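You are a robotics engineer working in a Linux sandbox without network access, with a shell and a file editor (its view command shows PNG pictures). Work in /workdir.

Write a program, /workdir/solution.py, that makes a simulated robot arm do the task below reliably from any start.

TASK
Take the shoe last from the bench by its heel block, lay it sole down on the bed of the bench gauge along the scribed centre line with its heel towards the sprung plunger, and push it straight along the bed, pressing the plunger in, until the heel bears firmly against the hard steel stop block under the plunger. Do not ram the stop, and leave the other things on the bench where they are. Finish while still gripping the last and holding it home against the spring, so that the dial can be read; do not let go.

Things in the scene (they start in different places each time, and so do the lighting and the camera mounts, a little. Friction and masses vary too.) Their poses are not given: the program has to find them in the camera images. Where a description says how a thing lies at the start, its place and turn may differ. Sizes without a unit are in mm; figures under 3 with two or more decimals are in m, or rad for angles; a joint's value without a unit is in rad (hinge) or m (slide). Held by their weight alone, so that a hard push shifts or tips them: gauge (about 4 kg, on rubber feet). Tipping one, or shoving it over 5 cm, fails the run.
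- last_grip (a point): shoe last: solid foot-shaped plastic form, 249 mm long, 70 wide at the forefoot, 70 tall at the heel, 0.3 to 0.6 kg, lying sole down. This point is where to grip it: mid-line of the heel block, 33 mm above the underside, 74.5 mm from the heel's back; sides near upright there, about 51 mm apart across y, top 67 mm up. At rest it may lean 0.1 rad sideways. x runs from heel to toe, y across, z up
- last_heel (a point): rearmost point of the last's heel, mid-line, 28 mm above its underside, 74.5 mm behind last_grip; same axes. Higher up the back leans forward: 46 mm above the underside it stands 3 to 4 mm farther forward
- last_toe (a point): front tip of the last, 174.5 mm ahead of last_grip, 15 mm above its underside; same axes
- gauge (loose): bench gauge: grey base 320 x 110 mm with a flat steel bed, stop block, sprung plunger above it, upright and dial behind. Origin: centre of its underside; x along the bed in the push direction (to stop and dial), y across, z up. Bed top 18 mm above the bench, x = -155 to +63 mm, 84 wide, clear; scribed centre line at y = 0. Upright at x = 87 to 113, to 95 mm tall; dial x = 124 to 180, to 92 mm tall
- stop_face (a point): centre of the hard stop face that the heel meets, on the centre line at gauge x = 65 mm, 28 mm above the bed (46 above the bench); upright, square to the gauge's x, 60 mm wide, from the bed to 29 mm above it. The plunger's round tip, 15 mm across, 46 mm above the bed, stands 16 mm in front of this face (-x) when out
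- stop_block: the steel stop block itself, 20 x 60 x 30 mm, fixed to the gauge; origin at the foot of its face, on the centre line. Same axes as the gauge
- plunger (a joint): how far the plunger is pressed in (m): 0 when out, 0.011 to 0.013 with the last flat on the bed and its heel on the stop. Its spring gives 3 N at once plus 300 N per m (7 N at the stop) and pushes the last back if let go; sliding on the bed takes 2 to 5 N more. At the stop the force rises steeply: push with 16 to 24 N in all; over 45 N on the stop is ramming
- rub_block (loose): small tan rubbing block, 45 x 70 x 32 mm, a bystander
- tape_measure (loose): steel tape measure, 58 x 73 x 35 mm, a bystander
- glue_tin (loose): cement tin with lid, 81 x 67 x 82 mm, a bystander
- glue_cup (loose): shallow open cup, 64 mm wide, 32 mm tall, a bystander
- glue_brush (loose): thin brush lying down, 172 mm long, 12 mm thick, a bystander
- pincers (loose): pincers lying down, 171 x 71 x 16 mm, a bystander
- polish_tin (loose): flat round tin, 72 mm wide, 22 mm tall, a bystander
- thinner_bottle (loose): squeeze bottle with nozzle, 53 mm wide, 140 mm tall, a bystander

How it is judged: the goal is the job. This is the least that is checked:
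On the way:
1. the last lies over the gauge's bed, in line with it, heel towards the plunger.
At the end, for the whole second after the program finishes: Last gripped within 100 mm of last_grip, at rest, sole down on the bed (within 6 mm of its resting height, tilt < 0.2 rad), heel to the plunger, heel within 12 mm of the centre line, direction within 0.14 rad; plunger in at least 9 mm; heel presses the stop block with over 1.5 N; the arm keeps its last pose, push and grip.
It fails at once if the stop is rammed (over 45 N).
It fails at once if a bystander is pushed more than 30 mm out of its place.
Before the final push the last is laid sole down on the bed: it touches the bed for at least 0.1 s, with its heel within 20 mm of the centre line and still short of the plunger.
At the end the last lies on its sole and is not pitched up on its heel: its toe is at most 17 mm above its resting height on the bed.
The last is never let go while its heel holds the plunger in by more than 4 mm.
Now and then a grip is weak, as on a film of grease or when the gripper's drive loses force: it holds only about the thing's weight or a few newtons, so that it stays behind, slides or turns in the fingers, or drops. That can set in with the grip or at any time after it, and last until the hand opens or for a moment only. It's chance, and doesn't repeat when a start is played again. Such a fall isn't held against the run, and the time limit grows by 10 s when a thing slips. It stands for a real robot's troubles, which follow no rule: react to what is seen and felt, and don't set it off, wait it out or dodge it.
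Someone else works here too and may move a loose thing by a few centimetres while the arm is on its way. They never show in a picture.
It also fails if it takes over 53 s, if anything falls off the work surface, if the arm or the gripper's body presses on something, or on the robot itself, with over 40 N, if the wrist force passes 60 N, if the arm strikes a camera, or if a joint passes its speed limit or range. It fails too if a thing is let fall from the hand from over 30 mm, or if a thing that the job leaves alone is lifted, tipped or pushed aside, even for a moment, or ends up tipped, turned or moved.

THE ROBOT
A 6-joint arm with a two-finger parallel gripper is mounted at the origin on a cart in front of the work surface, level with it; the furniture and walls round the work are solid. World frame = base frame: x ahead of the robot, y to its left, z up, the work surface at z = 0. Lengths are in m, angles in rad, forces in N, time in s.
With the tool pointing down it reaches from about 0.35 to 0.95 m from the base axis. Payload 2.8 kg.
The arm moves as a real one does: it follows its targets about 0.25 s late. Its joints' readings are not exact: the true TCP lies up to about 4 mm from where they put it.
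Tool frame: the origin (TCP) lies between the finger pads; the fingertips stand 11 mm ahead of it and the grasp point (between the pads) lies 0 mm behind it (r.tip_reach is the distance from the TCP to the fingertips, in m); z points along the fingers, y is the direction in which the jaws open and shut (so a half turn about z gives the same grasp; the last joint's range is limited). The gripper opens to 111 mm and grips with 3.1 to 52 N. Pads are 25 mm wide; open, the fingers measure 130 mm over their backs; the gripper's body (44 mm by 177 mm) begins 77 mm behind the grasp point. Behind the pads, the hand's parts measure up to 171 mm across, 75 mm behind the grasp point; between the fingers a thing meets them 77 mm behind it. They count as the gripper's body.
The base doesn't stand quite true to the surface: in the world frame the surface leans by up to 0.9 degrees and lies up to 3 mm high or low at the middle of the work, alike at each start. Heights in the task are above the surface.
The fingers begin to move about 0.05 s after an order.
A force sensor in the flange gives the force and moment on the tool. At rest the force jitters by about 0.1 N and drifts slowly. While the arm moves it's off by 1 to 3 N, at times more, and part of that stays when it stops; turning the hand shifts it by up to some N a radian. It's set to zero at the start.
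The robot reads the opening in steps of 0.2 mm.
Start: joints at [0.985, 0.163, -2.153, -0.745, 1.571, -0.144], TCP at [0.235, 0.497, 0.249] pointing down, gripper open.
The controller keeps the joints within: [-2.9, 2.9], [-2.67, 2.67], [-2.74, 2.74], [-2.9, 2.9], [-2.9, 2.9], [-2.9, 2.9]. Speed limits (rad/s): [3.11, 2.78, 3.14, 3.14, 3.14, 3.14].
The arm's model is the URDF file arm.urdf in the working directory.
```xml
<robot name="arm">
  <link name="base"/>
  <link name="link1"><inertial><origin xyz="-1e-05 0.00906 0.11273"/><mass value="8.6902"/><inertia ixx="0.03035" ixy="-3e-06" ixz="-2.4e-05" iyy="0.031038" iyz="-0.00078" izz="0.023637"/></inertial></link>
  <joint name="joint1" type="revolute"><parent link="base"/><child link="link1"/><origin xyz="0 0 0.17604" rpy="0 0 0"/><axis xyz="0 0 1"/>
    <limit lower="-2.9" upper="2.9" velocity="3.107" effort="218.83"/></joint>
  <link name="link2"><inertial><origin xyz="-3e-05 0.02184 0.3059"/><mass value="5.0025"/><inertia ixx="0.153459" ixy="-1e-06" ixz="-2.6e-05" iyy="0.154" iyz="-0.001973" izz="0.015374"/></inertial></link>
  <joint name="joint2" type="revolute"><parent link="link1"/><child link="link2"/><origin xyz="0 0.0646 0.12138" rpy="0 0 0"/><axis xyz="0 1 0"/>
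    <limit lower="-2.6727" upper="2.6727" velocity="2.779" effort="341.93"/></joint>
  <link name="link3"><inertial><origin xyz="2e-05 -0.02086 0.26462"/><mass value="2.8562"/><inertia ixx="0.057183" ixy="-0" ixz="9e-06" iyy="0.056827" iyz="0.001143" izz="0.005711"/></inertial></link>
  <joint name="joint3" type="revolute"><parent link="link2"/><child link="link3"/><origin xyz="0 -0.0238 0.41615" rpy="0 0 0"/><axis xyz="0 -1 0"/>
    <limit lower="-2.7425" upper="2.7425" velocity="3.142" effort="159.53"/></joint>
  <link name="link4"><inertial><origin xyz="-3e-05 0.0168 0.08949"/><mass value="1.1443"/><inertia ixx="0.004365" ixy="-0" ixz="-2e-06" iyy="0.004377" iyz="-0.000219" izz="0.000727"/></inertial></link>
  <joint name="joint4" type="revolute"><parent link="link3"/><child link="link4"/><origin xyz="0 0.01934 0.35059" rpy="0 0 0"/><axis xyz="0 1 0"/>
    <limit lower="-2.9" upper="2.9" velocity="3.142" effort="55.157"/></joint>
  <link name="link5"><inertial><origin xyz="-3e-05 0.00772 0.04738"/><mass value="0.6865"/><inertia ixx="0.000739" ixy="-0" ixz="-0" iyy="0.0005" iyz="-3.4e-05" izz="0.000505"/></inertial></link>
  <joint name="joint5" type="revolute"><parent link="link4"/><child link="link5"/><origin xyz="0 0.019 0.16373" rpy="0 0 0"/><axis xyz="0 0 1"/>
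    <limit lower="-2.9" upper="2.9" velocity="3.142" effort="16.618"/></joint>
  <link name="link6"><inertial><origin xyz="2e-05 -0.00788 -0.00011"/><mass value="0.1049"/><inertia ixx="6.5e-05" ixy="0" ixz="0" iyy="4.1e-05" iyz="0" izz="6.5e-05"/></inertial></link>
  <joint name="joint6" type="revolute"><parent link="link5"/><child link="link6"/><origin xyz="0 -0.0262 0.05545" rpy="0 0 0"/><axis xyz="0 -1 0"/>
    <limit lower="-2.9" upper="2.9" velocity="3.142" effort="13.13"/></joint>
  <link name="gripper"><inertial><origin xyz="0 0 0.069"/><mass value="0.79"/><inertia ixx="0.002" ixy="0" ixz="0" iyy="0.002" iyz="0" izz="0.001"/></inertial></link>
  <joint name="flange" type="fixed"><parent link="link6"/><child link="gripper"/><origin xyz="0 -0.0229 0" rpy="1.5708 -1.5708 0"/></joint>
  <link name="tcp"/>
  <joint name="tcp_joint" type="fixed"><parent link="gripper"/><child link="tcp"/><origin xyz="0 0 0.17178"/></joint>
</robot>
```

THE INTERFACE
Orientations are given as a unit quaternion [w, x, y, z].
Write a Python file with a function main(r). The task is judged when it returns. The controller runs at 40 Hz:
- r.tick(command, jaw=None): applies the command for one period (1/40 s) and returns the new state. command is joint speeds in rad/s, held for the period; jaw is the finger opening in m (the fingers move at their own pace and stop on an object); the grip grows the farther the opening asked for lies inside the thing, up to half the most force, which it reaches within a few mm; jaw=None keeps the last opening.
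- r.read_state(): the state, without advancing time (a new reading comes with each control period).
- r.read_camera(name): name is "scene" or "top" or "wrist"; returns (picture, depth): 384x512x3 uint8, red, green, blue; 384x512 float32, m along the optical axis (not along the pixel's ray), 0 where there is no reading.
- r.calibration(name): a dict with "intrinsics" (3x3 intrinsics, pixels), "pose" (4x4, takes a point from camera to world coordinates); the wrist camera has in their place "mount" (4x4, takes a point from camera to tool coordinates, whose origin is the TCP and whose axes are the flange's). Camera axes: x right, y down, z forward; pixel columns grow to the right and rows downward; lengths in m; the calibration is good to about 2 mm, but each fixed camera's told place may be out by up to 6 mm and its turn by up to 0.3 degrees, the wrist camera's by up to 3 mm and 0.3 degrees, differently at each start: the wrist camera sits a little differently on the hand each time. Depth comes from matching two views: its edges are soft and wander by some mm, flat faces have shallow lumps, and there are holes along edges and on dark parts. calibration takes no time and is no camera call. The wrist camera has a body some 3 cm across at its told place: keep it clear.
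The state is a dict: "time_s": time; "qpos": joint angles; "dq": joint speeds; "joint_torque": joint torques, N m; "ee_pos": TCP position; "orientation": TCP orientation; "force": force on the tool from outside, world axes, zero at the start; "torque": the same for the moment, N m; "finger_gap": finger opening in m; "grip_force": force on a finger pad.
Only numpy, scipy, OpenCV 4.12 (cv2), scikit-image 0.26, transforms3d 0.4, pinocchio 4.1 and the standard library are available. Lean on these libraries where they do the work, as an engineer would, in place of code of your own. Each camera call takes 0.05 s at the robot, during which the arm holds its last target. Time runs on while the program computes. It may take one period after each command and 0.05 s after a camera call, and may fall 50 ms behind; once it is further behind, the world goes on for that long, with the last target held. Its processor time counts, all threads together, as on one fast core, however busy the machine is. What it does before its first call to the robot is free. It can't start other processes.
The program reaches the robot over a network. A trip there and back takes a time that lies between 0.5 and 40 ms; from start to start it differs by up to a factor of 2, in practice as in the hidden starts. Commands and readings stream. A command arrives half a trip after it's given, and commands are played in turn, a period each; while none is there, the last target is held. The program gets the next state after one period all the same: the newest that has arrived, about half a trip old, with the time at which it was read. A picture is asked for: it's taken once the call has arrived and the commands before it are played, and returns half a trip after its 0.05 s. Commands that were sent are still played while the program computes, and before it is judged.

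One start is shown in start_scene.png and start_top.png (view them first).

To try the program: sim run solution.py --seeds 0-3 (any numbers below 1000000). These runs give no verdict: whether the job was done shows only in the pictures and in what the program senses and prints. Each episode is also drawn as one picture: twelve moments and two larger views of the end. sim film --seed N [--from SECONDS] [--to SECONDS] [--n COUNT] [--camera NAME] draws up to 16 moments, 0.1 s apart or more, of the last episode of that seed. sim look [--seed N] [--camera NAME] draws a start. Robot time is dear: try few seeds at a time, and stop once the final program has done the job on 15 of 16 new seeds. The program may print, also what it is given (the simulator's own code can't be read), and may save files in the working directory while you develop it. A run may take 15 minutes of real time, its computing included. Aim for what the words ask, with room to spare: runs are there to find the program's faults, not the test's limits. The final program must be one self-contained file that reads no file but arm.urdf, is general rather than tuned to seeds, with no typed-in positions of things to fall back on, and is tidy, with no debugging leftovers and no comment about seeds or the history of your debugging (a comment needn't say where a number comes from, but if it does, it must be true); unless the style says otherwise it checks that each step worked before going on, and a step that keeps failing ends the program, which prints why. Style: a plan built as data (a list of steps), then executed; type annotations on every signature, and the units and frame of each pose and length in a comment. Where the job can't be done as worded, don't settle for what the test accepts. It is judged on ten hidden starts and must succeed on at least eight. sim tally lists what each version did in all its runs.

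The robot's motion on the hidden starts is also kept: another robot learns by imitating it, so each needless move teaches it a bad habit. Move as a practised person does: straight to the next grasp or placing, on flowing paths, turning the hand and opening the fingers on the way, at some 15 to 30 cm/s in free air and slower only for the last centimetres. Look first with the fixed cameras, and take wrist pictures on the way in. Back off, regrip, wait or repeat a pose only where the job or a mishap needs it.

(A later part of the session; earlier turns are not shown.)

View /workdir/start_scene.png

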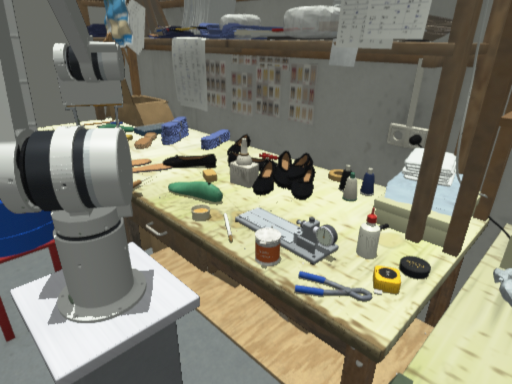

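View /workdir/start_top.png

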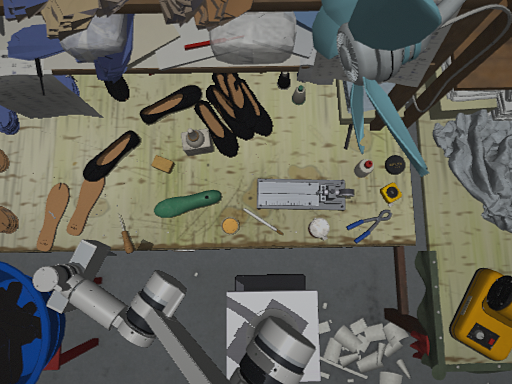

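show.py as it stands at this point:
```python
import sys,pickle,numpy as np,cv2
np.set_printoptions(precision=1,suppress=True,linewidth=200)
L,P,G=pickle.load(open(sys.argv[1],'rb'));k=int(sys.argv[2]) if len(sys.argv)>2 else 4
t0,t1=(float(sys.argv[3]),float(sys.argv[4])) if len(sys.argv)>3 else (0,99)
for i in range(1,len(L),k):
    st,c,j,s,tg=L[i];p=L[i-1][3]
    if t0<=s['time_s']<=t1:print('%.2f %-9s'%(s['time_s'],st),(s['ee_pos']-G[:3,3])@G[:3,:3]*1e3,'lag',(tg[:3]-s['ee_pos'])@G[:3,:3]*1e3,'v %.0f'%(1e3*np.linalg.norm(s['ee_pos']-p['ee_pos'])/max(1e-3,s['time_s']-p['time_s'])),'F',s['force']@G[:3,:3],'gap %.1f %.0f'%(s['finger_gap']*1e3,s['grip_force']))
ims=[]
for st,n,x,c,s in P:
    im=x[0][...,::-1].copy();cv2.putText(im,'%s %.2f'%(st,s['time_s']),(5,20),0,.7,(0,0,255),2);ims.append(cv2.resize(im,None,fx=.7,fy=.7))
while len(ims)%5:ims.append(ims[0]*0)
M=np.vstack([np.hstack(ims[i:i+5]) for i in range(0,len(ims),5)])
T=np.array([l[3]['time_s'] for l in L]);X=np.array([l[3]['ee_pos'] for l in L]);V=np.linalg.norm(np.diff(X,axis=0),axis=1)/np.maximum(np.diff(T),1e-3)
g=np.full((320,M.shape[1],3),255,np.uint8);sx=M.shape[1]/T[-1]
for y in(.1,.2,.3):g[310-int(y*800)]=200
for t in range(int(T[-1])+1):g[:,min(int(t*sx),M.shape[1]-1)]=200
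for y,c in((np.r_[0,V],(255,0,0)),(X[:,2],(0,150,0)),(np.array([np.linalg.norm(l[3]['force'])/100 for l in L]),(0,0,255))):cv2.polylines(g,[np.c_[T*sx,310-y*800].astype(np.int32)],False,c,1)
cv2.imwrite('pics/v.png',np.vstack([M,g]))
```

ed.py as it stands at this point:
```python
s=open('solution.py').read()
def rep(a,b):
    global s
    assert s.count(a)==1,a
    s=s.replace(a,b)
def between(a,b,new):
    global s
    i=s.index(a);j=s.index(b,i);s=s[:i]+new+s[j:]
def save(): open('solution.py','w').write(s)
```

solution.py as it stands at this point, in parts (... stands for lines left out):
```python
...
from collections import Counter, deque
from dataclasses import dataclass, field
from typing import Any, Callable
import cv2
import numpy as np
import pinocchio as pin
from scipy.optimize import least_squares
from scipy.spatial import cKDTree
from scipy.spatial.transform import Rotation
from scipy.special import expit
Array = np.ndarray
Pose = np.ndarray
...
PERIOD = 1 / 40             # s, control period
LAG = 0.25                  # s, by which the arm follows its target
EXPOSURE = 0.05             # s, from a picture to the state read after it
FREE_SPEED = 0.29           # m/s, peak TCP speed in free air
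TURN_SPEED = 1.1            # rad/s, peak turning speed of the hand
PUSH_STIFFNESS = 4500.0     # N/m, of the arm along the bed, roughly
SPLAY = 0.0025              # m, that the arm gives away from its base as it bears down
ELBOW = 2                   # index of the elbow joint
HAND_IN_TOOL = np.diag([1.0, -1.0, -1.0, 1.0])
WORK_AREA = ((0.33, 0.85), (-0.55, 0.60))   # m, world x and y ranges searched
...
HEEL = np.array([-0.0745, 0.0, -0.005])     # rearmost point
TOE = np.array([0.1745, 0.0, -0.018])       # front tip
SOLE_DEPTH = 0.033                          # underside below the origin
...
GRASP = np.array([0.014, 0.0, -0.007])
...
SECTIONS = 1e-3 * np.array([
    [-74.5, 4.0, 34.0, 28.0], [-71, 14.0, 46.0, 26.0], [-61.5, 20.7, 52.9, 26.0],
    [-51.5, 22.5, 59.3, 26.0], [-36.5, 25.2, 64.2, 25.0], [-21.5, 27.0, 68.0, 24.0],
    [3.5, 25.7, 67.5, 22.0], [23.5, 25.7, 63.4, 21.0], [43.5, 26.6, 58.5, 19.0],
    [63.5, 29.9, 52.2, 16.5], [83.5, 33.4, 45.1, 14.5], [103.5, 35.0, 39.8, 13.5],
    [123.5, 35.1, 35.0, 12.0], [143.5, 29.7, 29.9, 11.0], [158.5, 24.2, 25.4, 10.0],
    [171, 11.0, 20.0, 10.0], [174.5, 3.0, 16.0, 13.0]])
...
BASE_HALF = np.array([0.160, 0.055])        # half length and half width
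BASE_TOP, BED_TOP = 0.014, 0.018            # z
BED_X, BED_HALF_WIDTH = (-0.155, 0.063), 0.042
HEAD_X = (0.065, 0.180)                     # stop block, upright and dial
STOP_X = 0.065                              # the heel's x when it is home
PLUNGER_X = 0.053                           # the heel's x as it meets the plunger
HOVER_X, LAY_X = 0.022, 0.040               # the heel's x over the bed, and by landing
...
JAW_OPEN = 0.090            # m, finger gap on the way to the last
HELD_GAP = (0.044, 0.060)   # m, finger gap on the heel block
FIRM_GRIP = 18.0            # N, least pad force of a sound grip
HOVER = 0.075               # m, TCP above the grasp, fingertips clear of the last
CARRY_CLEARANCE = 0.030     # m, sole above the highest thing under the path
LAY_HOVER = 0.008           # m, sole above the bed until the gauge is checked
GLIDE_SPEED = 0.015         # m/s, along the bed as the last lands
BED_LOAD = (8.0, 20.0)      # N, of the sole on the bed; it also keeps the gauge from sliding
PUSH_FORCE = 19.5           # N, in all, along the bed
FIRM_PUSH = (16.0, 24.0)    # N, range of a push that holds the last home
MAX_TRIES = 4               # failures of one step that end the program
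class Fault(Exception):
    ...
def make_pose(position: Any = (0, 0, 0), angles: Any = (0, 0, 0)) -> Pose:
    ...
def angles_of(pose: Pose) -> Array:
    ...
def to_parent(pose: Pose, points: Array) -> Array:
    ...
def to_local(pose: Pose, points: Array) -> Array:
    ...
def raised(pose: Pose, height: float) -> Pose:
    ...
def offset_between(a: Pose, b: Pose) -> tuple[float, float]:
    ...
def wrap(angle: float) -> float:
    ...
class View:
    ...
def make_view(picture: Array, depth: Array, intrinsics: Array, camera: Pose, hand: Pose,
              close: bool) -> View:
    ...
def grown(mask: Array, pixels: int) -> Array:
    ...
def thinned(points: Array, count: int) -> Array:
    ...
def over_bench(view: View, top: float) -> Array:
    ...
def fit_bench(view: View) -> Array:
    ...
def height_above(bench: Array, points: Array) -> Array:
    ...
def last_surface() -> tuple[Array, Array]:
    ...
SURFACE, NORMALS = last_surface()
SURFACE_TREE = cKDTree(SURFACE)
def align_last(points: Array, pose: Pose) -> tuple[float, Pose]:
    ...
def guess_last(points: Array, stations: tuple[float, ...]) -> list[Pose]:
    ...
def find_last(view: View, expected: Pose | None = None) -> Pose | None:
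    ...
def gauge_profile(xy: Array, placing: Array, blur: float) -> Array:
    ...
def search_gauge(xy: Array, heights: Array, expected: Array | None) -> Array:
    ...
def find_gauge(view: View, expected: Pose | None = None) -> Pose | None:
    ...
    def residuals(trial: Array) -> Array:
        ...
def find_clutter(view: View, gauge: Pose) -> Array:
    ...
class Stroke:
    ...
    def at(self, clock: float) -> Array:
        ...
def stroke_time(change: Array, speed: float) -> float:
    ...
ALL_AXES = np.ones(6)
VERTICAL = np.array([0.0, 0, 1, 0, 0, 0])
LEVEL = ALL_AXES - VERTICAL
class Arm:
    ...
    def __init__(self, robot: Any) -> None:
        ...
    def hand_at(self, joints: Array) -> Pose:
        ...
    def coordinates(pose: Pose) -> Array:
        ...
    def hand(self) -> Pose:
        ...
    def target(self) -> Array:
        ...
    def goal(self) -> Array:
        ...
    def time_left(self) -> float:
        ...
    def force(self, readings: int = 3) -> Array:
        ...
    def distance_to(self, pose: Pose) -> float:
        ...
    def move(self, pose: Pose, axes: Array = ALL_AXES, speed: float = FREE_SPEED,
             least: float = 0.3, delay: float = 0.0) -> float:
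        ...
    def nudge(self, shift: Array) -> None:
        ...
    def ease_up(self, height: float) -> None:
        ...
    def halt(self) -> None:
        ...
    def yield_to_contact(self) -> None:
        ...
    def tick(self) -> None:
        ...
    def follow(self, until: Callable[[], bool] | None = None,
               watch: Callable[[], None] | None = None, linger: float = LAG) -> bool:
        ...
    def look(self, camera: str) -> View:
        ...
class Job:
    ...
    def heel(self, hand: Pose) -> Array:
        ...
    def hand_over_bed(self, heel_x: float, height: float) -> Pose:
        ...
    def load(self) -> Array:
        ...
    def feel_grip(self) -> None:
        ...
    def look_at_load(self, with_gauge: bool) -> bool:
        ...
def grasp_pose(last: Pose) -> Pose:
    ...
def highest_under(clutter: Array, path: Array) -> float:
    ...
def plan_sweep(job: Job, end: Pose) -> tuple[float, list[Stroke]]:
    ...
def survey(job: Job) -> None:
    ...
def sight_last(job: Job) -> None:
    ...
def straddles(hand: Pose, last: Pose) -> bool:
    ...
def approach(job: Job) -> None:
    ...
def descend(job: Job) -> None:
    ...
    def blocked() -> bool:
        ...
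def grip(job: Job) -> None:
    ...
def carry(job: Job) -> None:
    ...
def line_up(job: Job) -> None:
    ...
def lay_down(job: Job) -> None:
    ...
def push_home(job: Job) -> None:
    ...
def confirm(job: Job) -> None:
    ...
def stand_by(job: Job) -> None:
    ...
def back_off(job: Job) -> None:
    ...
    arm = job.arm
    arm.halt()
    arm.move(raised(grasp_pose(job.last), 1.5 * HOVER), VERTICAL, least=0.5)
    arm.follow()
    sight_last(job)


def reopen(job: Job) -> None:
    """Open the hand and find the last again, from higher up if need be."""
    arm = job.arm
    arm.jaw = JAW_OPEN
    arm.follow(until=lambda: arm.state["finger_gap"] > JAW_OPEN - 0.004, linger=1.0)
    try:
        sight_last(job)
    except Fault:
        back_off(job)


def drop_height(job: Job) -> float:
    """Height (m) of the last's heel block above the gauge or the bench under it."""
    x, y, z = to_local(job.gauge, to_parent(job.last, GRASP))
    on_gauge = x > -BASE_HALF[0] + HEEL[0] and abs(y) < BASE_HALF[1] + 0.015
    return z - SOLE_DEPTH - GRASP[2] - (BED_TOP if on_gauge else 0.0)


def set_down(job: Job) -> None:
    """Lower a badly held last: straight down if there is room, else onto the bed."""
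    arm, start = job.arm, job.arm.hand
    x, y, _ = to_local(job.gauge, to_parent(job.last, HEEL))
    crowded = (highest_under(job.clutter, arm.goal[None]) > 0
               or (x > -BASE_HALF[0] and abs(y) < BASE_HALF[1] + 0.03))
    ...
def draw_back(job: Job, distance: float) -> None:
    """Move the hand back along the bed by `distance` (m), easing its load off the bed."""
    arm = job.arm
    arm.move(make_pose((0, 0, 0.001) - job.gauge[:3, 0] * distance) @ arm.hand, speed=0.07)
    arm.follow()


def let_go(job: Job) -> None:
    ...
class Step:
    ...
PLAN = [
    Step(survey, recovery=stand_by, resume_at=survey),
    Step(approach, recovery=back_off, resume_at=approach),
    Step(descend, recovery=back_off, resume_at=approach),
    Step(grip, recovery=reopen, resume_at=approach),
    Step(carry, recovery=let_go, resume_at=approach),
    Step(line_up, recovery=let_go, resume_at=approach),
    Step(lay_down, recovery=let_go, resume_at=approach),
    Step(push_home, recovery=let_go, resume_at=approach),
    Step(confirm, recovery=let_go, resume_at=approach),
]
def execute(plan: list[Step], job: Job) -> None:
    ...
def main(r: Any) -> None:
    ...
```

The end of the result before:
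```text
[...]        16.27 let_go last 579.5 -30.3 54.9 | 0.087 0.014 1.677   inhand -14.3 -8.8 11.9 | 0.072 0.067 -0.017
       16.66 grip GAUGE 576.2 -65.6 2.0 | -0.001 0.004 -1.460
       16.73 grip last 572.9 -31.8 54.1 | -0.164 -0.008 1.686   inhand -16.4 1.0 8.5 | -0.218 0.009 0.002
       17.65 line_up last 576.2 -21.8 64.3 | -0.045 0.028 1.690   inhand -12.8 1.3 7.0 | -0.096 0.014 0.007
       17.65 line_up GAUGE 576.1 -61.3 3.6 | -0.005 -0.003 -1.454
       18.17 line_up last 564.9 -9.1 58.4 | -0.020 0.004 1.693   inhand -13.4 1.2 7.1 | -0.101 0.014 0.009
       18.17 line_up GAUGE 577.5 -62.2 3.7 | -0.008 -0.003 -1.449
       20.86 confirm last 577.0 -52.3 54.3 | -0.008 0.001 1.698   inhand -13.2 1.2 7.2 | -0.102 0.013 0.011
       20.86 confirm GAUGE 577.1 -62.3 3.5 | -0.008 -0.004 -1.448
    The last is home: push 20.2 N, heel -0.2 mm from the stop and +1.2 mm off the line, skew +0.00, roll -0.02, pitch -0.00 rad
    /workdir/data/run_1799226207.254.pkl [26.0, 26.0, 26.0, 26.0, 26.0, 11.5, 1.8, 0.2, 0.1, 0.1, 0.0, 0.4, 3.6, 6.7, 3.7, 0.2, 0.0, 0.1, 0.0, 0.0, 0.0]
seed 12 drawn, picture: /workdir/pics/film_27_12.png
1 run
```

```bash
cd /workdir; python show.py data/run_1799226207.254.pkl 4 7.6 18.9
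```

View /workdir/pics/v.png

```text
7.67 push_home [-15.7  -2.8  44. ] lag [ 2.3 -0.7 -0.4] v 11 F [ 0.4 -0.4  0.2] gap 52.5 26
7.77 push_home [-14.6  -3.   44. ] lag [ 2.3 -0.7 -0.4] v 11 F [ 0.2 -0.   0.1] gap 52.5 26
7.87 let_go    [-13.6  -3.1  44. ] lag [ 2.1 -0.8 -0.5] v 10 F [0.  0.1 0.1] gap 52.3 26
7.97 let_go    [-12.6  -3.2  44. ] lag [ 1.1 -0.6 -0.5] v 10 F [ 0.  -0.2  0.3] gap 52.2 26
8.07 let_go    [-11.8  -3.3  43.9] lag [ 0.3 -0.5 -0.4] v 6 F [-0.6 -0.2  0.2] gap 51.8 26
8.23 let_go    [-11.4  -3.4  43.9] lag [-0.1 -0.5 -0.4] v 2 F [-1.1 -0.  -0.1] gap 51.8 2
8.33 let_go    [-11.2  -3.4  43.9] lag [-0.3 -0.5 -0.5] v 2 F [ 0.5 -0.4  0. ] gap 60.0 0
8.43 let_go    [-11.2  -3.4  43.9] lag [-0.3 -0.5 -0.5] v 1 F [ 0.4 -0.3  0.3] gap 72.0 0
8.53 let_go    [-11.1  -3.4  43.9] lag [-0.3 -0.5 -0.5] v 0 F [ 0.3 -0.5  0.3] gap 84.1 0
8.70 descend   [-11.2  -3.4  43.9] lag [-3.5 -0.5 -0.4] v 0 F [ 0.3 -0.4  0.2] gap 89.8 0
8.80 descend   [-11.2  -3.4  43.9] lag [-14.3  -0.5  -0.3] v 1 F [ 0.4 -0.5  0.3] gap 89.9 0
8.90 descend   [-11.2  -0.5  46. ] lag [-23.7  -3.4  -2.3] v 57 F [ 0.7 -0.1  0.6] gap 89.9 0
9.00 descend   [-14.7   0.4  47. ] lag [-21.6  -4.2  -3.3] v 63 F [1.  0.1 0.4] gap 89.9 0
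9.10 descend   [-22.1  -1.1  44.6] lag [-14.2  -2.8  -0.9] v 79 F [0.7 0.1 0.6] gap 89.9 0
9.34 grip      [-30.6  -2.3  43.8] lag [-5.7 -1.6 -0.1] v 28 F [ 0.4 -0.3  0. ] gap 79.5 0
9.44 grip      [-32.8  -2.4  44.7] lag [-3.5 -1.5 -1. ] v 21 F [ 0.8 -0.4 -0.1] gap 67.5 0
9.54 grip      [-34.3  -2.5  45.1] lag [-2.  -1.3 -1.4] v 13 F [ 0.8 -0.   0.1] gap 55.4 0
9.64 carry     [-35.1  -2.6  45.1] lag [0.3 0.  0.2] v 5 F [ 2.1 -0.   1.4] gap 51.1 26
9.74 carry     [-35.3  -2.6  45. ] lag [ 0.5 -0.   3. ] v 0 F [ 2.5 -0.6  4.2] gap 51.1 26
9.84 carry     [-35.3  -2.6  45. ] lag [-0.1  0.   6.7] v 0 F [ 2.  -1.3  2.8] gap 51.1 26
9.94 carry     [-35.5  -3.1  44.7] lag [-5.5  0.5  8. ] v 12 F [1.  1.  2.5] gap 51.1 26
10.04 carry     [-36.5  -4.5  45.6] lag [-13.8   2.    7.3] v 30 F [ 2.  -0.1 -3.9] gap 51.1 26
10.14 carry     [-41.2  -6.2  47.4] lag [-18.5   3.9   5.5] v 63 F [ 1.2 -0.6 -4. ] gap 51.0 26
10.24 carry     [-48.2  -6.8  48.4] lag [-17.2   4.6   4.5] v 77 F [ 1.2  0.3 -4.5] gap 51.0 26
10.41 lay_down  [-60.7  -5.7  50.2] lag [-4.6  3.5  2.3] v 65 F [-0.2 -0.4 -3.5] gap 51.0 26
10.51 lay_down  [-64.9  -5.2  51. ] lag [ 1.4  3.3 -1.4] v 27 F [ 0.3 -0.8 -3.8] gap 51.0 26
10.61 lay_down  [-65.5  -4.1  51.2] lag [ 3.9  2.5 -5.2] v 14 F [ 0.7 -0.8 -3.5] gap 50.8 26
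10.71 lay_down  [-66.3  -2.3  51.1] lag [ 6.4  0.9 -7. ] v 36 F [ 0.4 -1.2 -3.3] gap 50.8 26
10.81 lay_down  [-65.8  -0.2  51.3] lag [ 7.4 -1.2 -7.6] v 28 F [ 0.2 -0.1 -3.2] gap 50.8 26
10.91 lay_down  [-62.9   0.2  49.2] lag [ 6.  -1.6 -5.9] v 41 F [-0.2 -0.8 -2.7] gap 50.8 26
11.01 lay_down  [-60.2  -0.4  46.4] lag [ 4.8 -1.1 -3.5] v 32 F [-1.5 -1.2  3. ] gap 50.8 26
11.11 push_home [-58.2  -0.2  45.3] lag [ 4.8 -1.3 -2.5] v 21 F [-1.9 -0.7  4.6] gap 50.6 26
11.21 push_home [-56.4  -0.2  44.7] lag [ 6.6 -1.2 -1.9] v 19 F [-1.2 -0.5  3.9] gap 50.6 26
11.31 push_home [-54.3  -0.3  44.3] lag [ 9.3 -1.2 -1.5] v 24 F [-2.2 -1.   4.3] gap 50.4 26
11.41 push_home [-51.2  -0.5  43.9] lag [11.2 -1.1 -1.2] v 35 F [-2.2 -0.6  4.4] gap 50.4 26
11.51 push_home [-47.2  -0.7  43.6] lag [12.2 -0.9 -0.9] v 44 F [-1.9 -0.3  4.8] gap 50.4 26
11.61 push_home [-42.5  -0.7  43.5] lag [12.2 -0.8 -0.8] v 48 F [-2.4 -0.4  4.9] gap 50.4 26
11.71 push_home [-37.6  -0.8  43.4] lag [10.5 -0.7 -0.7] v 48 F [-2.4 -0.4  4.9] gap 50.4 26
11.81 push_home [-33.2  -0.9  43.3] lag [ 7.9 -0.7 -0.6] v 38 F [-5.7  0.1  3.9] gap 50.4 26
11.91 push_home [-29.9  -1.1  43.1] lag [ 6.1 -0.4 -0.3] v 29 F [-7.1 -0.2  4.2] gap 50.4 26
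12.01 push_home [-27.5  -1.2  43. ] lag [ 4.6 -0.4 -0.3] v 21 F [-6.6  0.4  3.9] gap 50.3 26
12.11 push_home [-25.8  -1.3  42.9] lag [ 3.5 -0.4 -0.2] v 13 F [-7.5 -0.5  3.7] gap 50.3 26
12.21 push_home [-24.6  -1.3  42.8] lag [ 2.9 -0.4 -0.2] v 11 F [-7.4 -0.2  2.9] gap 50.3 26
12.31 push_home [-23.8  -1.4  42.7] lag [ 2.9 -0.4 -0.1] v 8 F [-7.9  0.3  2.5] gap 50.3 26
12.41 push_home [-23.1  -1.5  42.6] lag [ 2.8 -0.5 -0.1] v 8 F [-8.  -0.4  2.4] gap 50.3 26
12.51 push_home [-22.4  -1.6  42.6] lag [ 2.6 -0.5 -0.1] v 7 F [-8.2  0.4  2.6] gap 50.3 26
12.61 push_home [-21.7  -1.7  42.5] lag [ 2.6 -0.6 -0.2] v 6 F [-8.7  0.3  2.9] gap 50.3 26
12.71 push_home [-21.1  -1.7  42.5] lag [ 2.6 -0.6 -0.2] v 6 F [-9.1  0.5  2.6] gap 50.3 26
12.81 push_home [-20.6  -1.8  42.4] lag [ 2.5 -0.6 -0.2] v 5 F [-9.4  0.8  2.5] gap 50.3 26
12.91 push_home [-20.   -2.   42.3] lag [ 2.5 -0.6 -0.2] v 5 F [-9.5  1.1  2.4] gap 50.4 26
13.01 push_home [-19.5  -2.1  42.3] lag [ 2.6 -0.6 -0.2] v 6 F [-9.3  1.3  2.2] gap 50.4 26
13.11 push_home [-18.9  -2.2  42.2] lag [ 2.5 -0.7 -0.2] v 5 F [-9.6  1.5  2.1] gap 50.4 26
13.21 push_home [-18.5  -2.3  42.1] lag [ 2.6 -0.8 -0.3] v 5 F [-9.5  1.2  2.5] gap 50.4 26
13.31 push_home [-18.   -2.4  42.1] lag [ 2.7 -0.8 -0.3] v 5 F [-9.8  1.6  2. ] gap 50.4 26
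13.41 push_home [-17.5  -2.5  42. ] lag [ 2.7 -0.8 -0.3] v 5 F [-10.2   2.    2.2] gap 50.4 26
13.51 push_home [-17.2  -2.5  42. ] lag [ 2.8 -0.9 -0.3] v 1 F [-11.5   1.1   4. ] gap 50.4 26
13.61 push_home [-17.1  -2.5  42. ] lag [ 3.2 -0.9 -0.3] v 1 F [-13.8   0.8   5.8] gap 50.4 26
13.71 push_home [-17.   -2.5  41.9] lag [ 3.2 -0.9 -0.3] v 1 F [-15.2   0.    7.4] gap 50.4 26
13.81 push_home [-17.   -2.6  41.9] lag [ 3.3 -0.9 -0.3] v 1 F [-17.    0.2   8.7] gap 50.4 26
13.91 push_home [-17.   -2.6  41.9] lag [ 3.4 -0.9 -0.3] v 0 F [-17.7  -0.3   9.8] gap 50.4 26
14.01 push_home [-16.9  -2.6  41.9] lag [ 3.5 -0.9 -0.3] v 1 F [-18.2  -0.1  10. ] gap 50.4 26
14.11 push_home [-16.9  -2.6  41.9] lag [ 3.5 -0.9 -0.3] v 0 F [-18.7  -0.1  10.5] gap 50.4 26
14.21 push_home [-16.9  -2.6  41.9] lag [ 3.5 -0.9 -0.3] v 0 F [-19.   -0.1  10.7] gap 50.4 26
14.38 let_go    [-16.9  -2.6  41.9] lag [ 3.5 -0.9 -0.3] v 0 F [-19.6  -0.2  11.1] gap 50.4 26
14.48 let_go    [-16.9  -2.6  41.9] lag [ 3.5 -0.9 -0.3] v 0 F [-19.2  -0.2  10.9] gap 50.4 26
14.58 let_go    [-16.9  -2.6  41.9] lag [ 3.5 -0.9 -0.3] v 0 F [-19.7  -0.5  11.1] gap 50.4 26
14.75 let_go    [-16.9  -2.6  41.9] lag [ 2.7 -0.9 -0.2] v 0 F [-19.5  -0.2  11. ] gap 50.4 26
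14.85 let_go    [-16.9  -2.6  41.9] lag [-0.7 -0.8 -0.1] v 0 F [-19.5  -0.3  11.1] gap 50.4 26
14.95 let_go    [-16.9  -2.6  41.9] lag [-6.3 -0.6  0.1] v 0 F [-19.4  -0.2  11.1] gap 50.4 26
15.05 let_go    [-16.9  -2.6  41.9] lag [-13.   -0.5   0.3] v 0 F [-18.   -0.1  10.5] gap 50.4 26
15.15 let_go    [-17.4  -2.4  41.9] lag [-19.4  -0.4   0.6] v 12 F [-2.3  0.   6.9] gap 50.4 26
15.25 let_go    [-20.5  -1.9  41.9] lag [-22.1  -0.7   0.8] v 44 F [ 0.2 -4.1  8.4] gap 50.4 26
15.35 let_go    [-25.6  -0.9  42. ] lag [-20.7  -1.6   0.9] v 55 F [ 2.  -1.4 10.1] gap 50.4 26
15.45 let_go    [-30.8  -0.5  42. ] lag [-16.7  -2.    0.9] v 49 F [ 3.6 -0.5  9.9] gap 50.4 26
15.55 let_go    [-34.9  -0.3  42. ] lag [-12.6  -2.2   0.9] v 35 F [ 4.2 -0.9 12.1] gap 50.4 26
15.65 let_go    [-37.3  -0.2  42. ] lag [-10.2  -2.3   0.9] v 18 F [ 4.1 -0.6 13. ] gap 50.4 26
15.82 let_go    [-38.6  -0.2  42. ] lag [-8.8 -2.3  0.9] v 4 F [ 4.5 -0.8 12.7] gap 50.4 26
15.92 let_go    [-39.9  -1.   41.4] lag [-7.5 -1.5  1.6] v 23 F [ 0.6 -0.9 -0.3] gap 56.3 0
16.02 let_go    [-42.1  -2.5  40.4] lag [-5.3  0.   2.5] v 32 F [ 0.4  0.1 -0.2] gap 67.7 0
16.12 let_go    [-44.6  -3.1  40.1] lag [-2.9  0.6  2.8] v 19 F [ 0.5 -0.6  0.6] gap 80.0 0
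16.29 descend   [-46.6  -2.6  41.6] lag [-0.8  0.2  1.4] v 15 F [ 0.7 -0.1  0.2] gap 89.8 0
16.39 descend   [-47.   -2.2  42.6] lag [0.4 2.7 0.8] v 10 F [ 0.5 -0.4  0.3] gap 89.9 0
16.49 descend   [-47.7  -1.8  43.5] lag [2.2 6.2 0.8] v 14 F [0.  0.1 0.9] gap 89.9 0
16.59 grip      [-47.6  -3.1  41.7] lag [2.5 8.8 2.8] v 13 F [ 0.  -0.7 -0.5] gap 89.9 0
16.82 grip      [-46.7   3.4  44.3] lag [1.6 2.2 0.2] v 15 F [ 0.2 -0.7  0.7] gap 71.6 0
16.93 grip      [-46.1   4.5  44.5] lag [0.9 1.1 0. ] v 11 F [ 0.4 -0.3  0.6] gap 59.5 0
17.02 grip      [-45.6   5.   44.4] lag [-0.1 -0.1  0. ] v 4 F [-0.  -1.5  1. ] gap 50.6 26
17.12 carry     [-45.4   5.4  44.4] lag [-0.3 -0.4  1.9] v 3 F [-0.5 -1.6  1. ] gap 50.6 26
17.23 carry     [-45.4   5.3  44.5] lag [-0.4 -0.5  5.4] v 4 F [-0.  -0.  -1.7] gap 50.6 26
17.32 carry     [-45.5   4.9  45.4] lag [-5.6 -1.9  6.3] v 16 F [ 0.  -0.9 -5.1] gap 50.6 26
17.43 carry     [-45.5   6.1  48.9] lag [-14.6  -6.4   2.9] v 44 F [ 0.4 -1.  -4.3] gap 50.6 26
17.52 carry     [-47.9   6.4  52.4] lag [-18.6  -9.   -0.6] v 55 F [ 0.7  0.1 -3.3] gap 50.6 26
17.70 line_up   [-58.7   3.3  56.5] lag [-8.4 -6.  -4.7] v 61 F [ 0.7 -0.7 -3.6] gap 50.6 26
17.80 line_up   [-62.6   2.3  57.6] lag [-4.3 -4.9 -5.6] v 33 F [ 0.2 -0.6 -3.7] gap 50.6 26
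17.90 line_up   [-64.5   1.2  56.4] lag [-2.2 -3.6 -4.2] v 10 F [ 1.2  1.3 -1.5] gap 50.6 26
18.00 line_up   [-66.9  -5.1  49.1] lag [0.2 2.8 3.2] v 98 F [ 0.8 -1.2 -4.5] gap 50.6 26
18.10 line_up   [-67.6  -5.6  47.7] lag [0.9 3.2 4.6] v 21 F [ 0.5 -0.7 -4.8] gap 50.6 26
18.27 lay_down  [-67.5  -3.9  50.3] lag [2.4 1.7 0.2] v 10 F [ 0.  -0.2 -4.6] gap 50.6 26
18.37 lay_down  [-67.   -3.2  51. ] lag [ 3.6  1.5 -4.5] v 12 F [ 0.3 -0.2 -4.2] gap 50.6 26
18.47 lay_down  [-66.5  -1.9  51.6] lag [ 4.7  0.6 -8.3] v 21 F [-0.  -0.5 -4.2] gap 50.6 26
18.57 lay_down  [-65.8  -0.3  51.9] lag [ 5.6 -1.  -9.4] v 16 F [ 0.8 -0.8 -3.3] gap 50.6 26
18.67 lay_down  [-65.7  -0.7  48.2] lag [ 7.  -0.6 -6.1] v 50 F [ 0.5 -0.2 -4.3] gap 50.6 26
18.77 lay_down  [-64.6  -1.5  44.2] lag [ 7.4  0.2 -2.5] v 29 F [-3.  -3.9 12.1] gap 50.6 26
18.87 push_home [-62.    0.3  44.1] lag [ 7.3 -1.6 -2.5] v 24 F [-3.2 -1.8 11.5] gap 50.6 26
```

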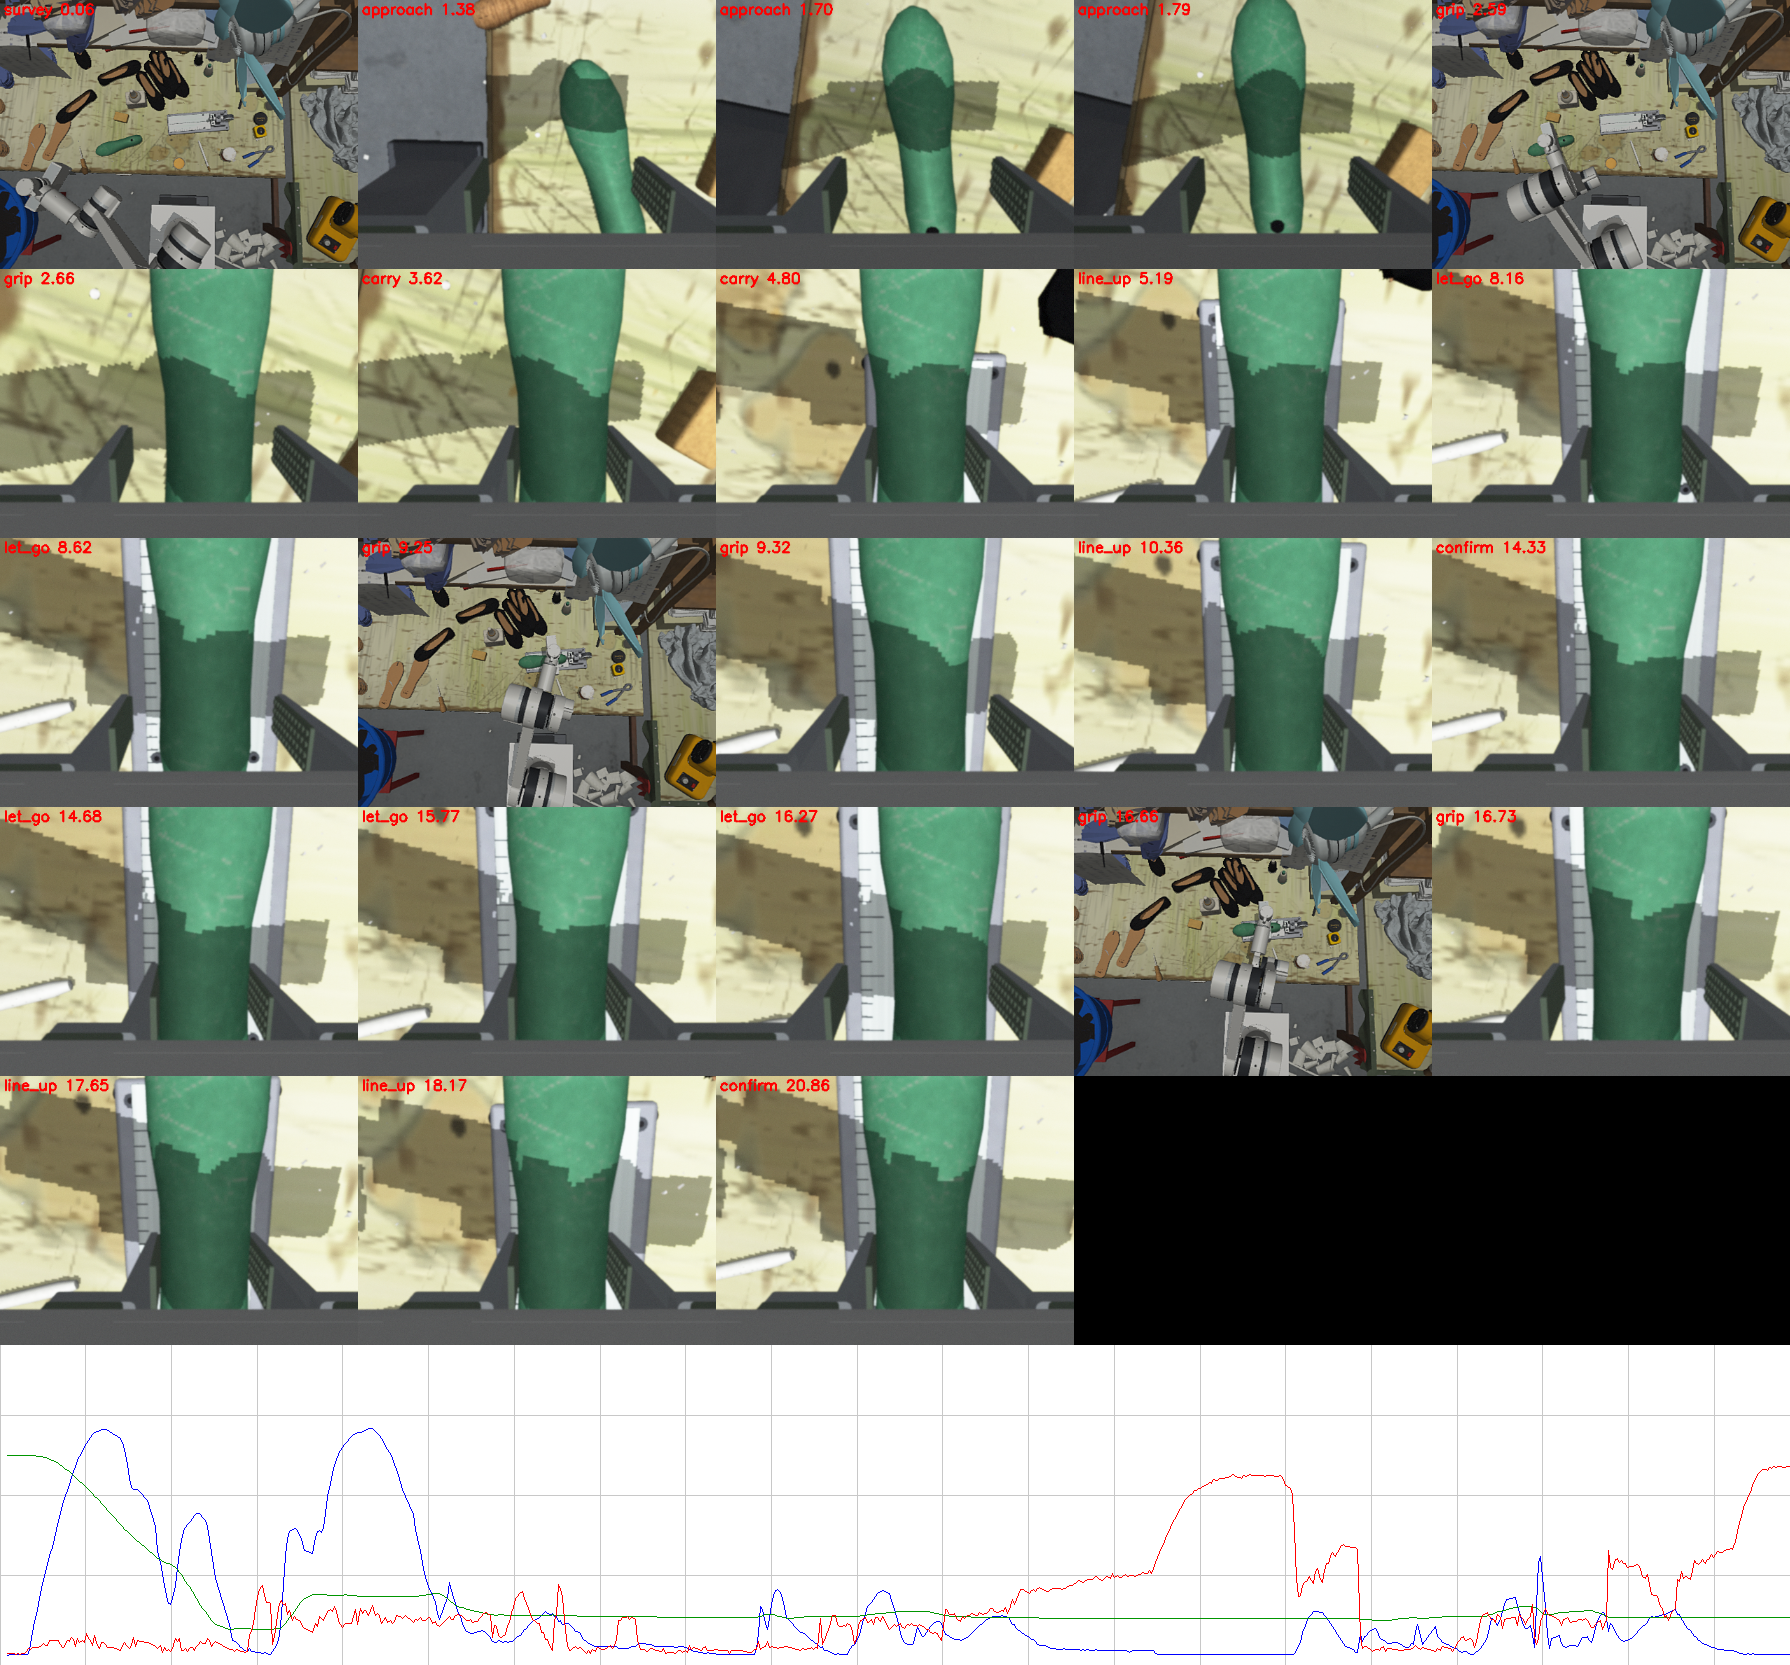

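```bash
cd /workdir; grep -E 'survey|approach last' out_c.txt; python - <<'E'
from ed import *
between("def reopen(","def drop_height",'''def reopen(job: Job) -> None:
    """Open the hand and watch the last come to rest, from higher up if need be."""
    arm = job.arm
    arm.jaw = JAW_OPEN
    arm.follow(until=lambda: arm.state["finger_gap"] > JAW_OPEN - 0.004, linger=1.0)
    try:
        sight_last(job)
    except Fault:
        back_off(job)
    for _ in range(6):                      # it rocks on its rounded sole
        before = job.last
        arm.follow(linger=0.1)
        sight_last(job)
        shift, turn = offset_between(before, job.last)
        if shift < 0.002 and turn < 0.035:
            return


''')
rep("make_pose((0, 0, 0.001) - job.gauge","make_pose((0, 0, 0.002) - job.gauge")
save()
E
cat solution.py harness.txt > dev.py; sim run dev.py --seeds 20-31 > out.txt; grep -vE ' last [-0-9]|GAUGE [0-9]|printed|drawn' out.txt
```

```text
       0.06 survey last 455.5 298.3 36.3 | 0.051 0.006 1.887   inhand -84.9 -284.3 -212.6 | 0.050 0.005 0.758
       0.06 survey GAUGE 575.4 -64.5 1.9 | -0.004 0.004 -1.476
       1.38 approach last 457.3 292.9 36.2 | -0.138 0.000 1.927   inhand -92.8 -78.0 -135.7 | -0.132 0.002 0.309
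       1.70 approach last 455.0 293.0 37.1 | -0.112 0.000 1.917   inhand -51.7 -17.8 -101.6 | -0.096 0.004 0.123
       1.79 approach last 455.5 293.2 37.3 | -0.109 0.000 1.911   inhand -39.6 -5.3 -93.2 | -0.071 0.003 0.073
seed 20: ran (11.22 s, 0.05 s of it while the program computed)
  peaks (forces smoothed over 0.04 s; joint_speed as a share of its limit): {'wrist_N': 37.0, 'joint_speed': 0.42}; upsets: ['shoe_last was moved 26 mm at 1.1 s']
    The last is home: push 19.1 N, heel +1.0 mm from the stop and +1.6 mm off the line, skew +0.00, roll -0.00, pitch -0.01 rad
    /workdir/data/run_1799226266.950.pkl []
seed 21: ran (9.43 s, 0.05 s of it while the program computed)
  peaks (forces smoothed over 0.04 s; joint_speed as a share of its limit): {'wrist_N': 26.01, 'joint_speed': 0.31}
    The last is home: push 20.9 N, heel -0.4 mm from the stop and +0.2 mm off the line, skew -0.00, roll -0.01, pitch -0.01 rad
    /workdir/data/run_1799226265.564.pkl []
seed 22: ran (9.37 s, 0.05 s of it while the program computed)
  peaks (forces smoothed over 0.04 s; joint_speed as a share of its limit): {'wrist_N': 26.4, 'joint_speed': 0.39}
    The last is home: push 20.2 N, heel -0.4 mm from the stop and +1.1 mm off the line, skew +0.01, roll +0.01, pitch -0.01 rad
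    /workdir/data/run_1799226265.521.pkl []
seed 23: ran (11.44 s, 0.05 s of it while the program computed)
  peaks (forces smoothed over 0.04 s; joint_speed as a share of its limit): {'wrist_N': 24.67, 'joint_speed': 0.25}; upsets: ['shoe_last was moved 27 mm at 1.0 s']
       5.43 carry GAUGE None
    The last is home: push 19.1 N, heel -0.9 mm from the stop and -2.2 mm off the line, skew +0.00, roll -0.03, pitch -0.01 rad
    /workdir/data/run_1799226268.237.pkl []
seed 24: ran (8.98 s, 0.05 s of it while the program computed)
  peaks (forces smoothed over 0.04 s; joint_speed as a share of its limit): {'wrist_N': 25.36, 'joint_speed': 0.31}; upsets: ['shoe_last was moved 35 mm at 1.0 s']
    The last is home: push 19.5 N, heel -1.1 mm from the stop and -1.5 mm off the line, skew -0.01, roll -0.00, pitch -0.01 rad
    /workdir/data/run_1799226291.426.pkl []
seed 25: ran (9.43 s, 0.05 s of it while the program computed)
  peaks (forces smoothed over 0.04 s; joint_speed as a share of its limit): {'wrist_N': 24.36, 'joint_speed': 0.34}
    The last is home: push 19.4 N, heel -0.1 mm from the stop and +0.2 mm off the line, skew -0.00, roll -0.00, pitch -0.00 rad
    /workdir/data/run_1799226292.446.pkl []
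seed 26: ran (9.27 s, 0.05 s of it while the program computed)
  peaks (forces smoothed over 0.04 s; joint_speed as a share of its limit): {'wrist_N': 28.78, 'joint_speed': 0.36}
    The last is home: push 20.7 N, heel -1.5 mm from the stop and -0.9 mm off the line, skew -0.00, roll -0.00, pitch -0.01 rad
    /workdir/data/run_1799226294.605.pkl []
seed 27: ran (9.32 s, 0.05 s of it while the program computed)
  peaks (forces smoothed over 0.04 s; joint_speed as a share of its limit): {'wrist_N': 21.46, 'joint_speed': 0.32}; upsets: ['shoe_last was moved 32 mm at 1.0 s']
    The last is home: push 19.6 N, heel -0.4 mm from the stop and +1.1 mm off the line, skew -0.00, roll +0.04, pitch -0.01 rad
    /workdir/data/run_1799226291.553.pkl []
seed 28: ran (9.49 s)
  peaks (forces smoothed over 0.04 s; joint_speed as a share of its limit): {'wrist_N': 27.21, 'joint_speed': 0.28}
    The last is home: push 19.8 N, heel -1.1 mm from the stop and +2.5 mm off the line, skew +0.01, roll -0.02, pitch -0.00 rad
    /workdir/data/run_1799226316.979.pkl []
seed 29: ran (9.23 s)
  peaks (forces smoothed over 0.04 s; joint_speed as a share of its limit): {'wrist_N': 25.88, 'joint_speed': 0.34}
    The last is home: push 19.5 N, heel -0.6 mm from the stop and -0.3 mm off the line, skew +0.00, roll +0.03, pitch -0.00 rad
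    /workdir/data/run_1799226316.782.pkl []
seed 30: ran (9.06 s, 0.05 s of it while the program computed)
  peaks (forces smoothed over 0.04 s; joint_speed as a share of its limit): {'wrist_N': 24.31, 'joint_speed': 0.43}
    The last is home: push 19.6 N, heel -0.3 mm from the stop and +0.7 mm off the line, skew +0.01, roll +0.01, pitch -0.00 rad
    /workdir/data/run_1799226319.098.pkl []
seed 31: ran (9.7 s, 0.05 s of it while the program computed)
  peaks (forces smoothed over 0.04 s; joint_speed as a share of its limit): {'wrist_N': 24.38, 'joint_speed': 0.34}; upsets: ['shoe_last was moved 18 mm at 1.4 s']
    The last is home: push 19.7 N, heel -0.5 mm from the stop and -0.6 mm off the line, skew +0.00, roll +0.05, pitch -0.01 rad
    /workdir/data/run_1799226319.613.pkl []
12 run
```

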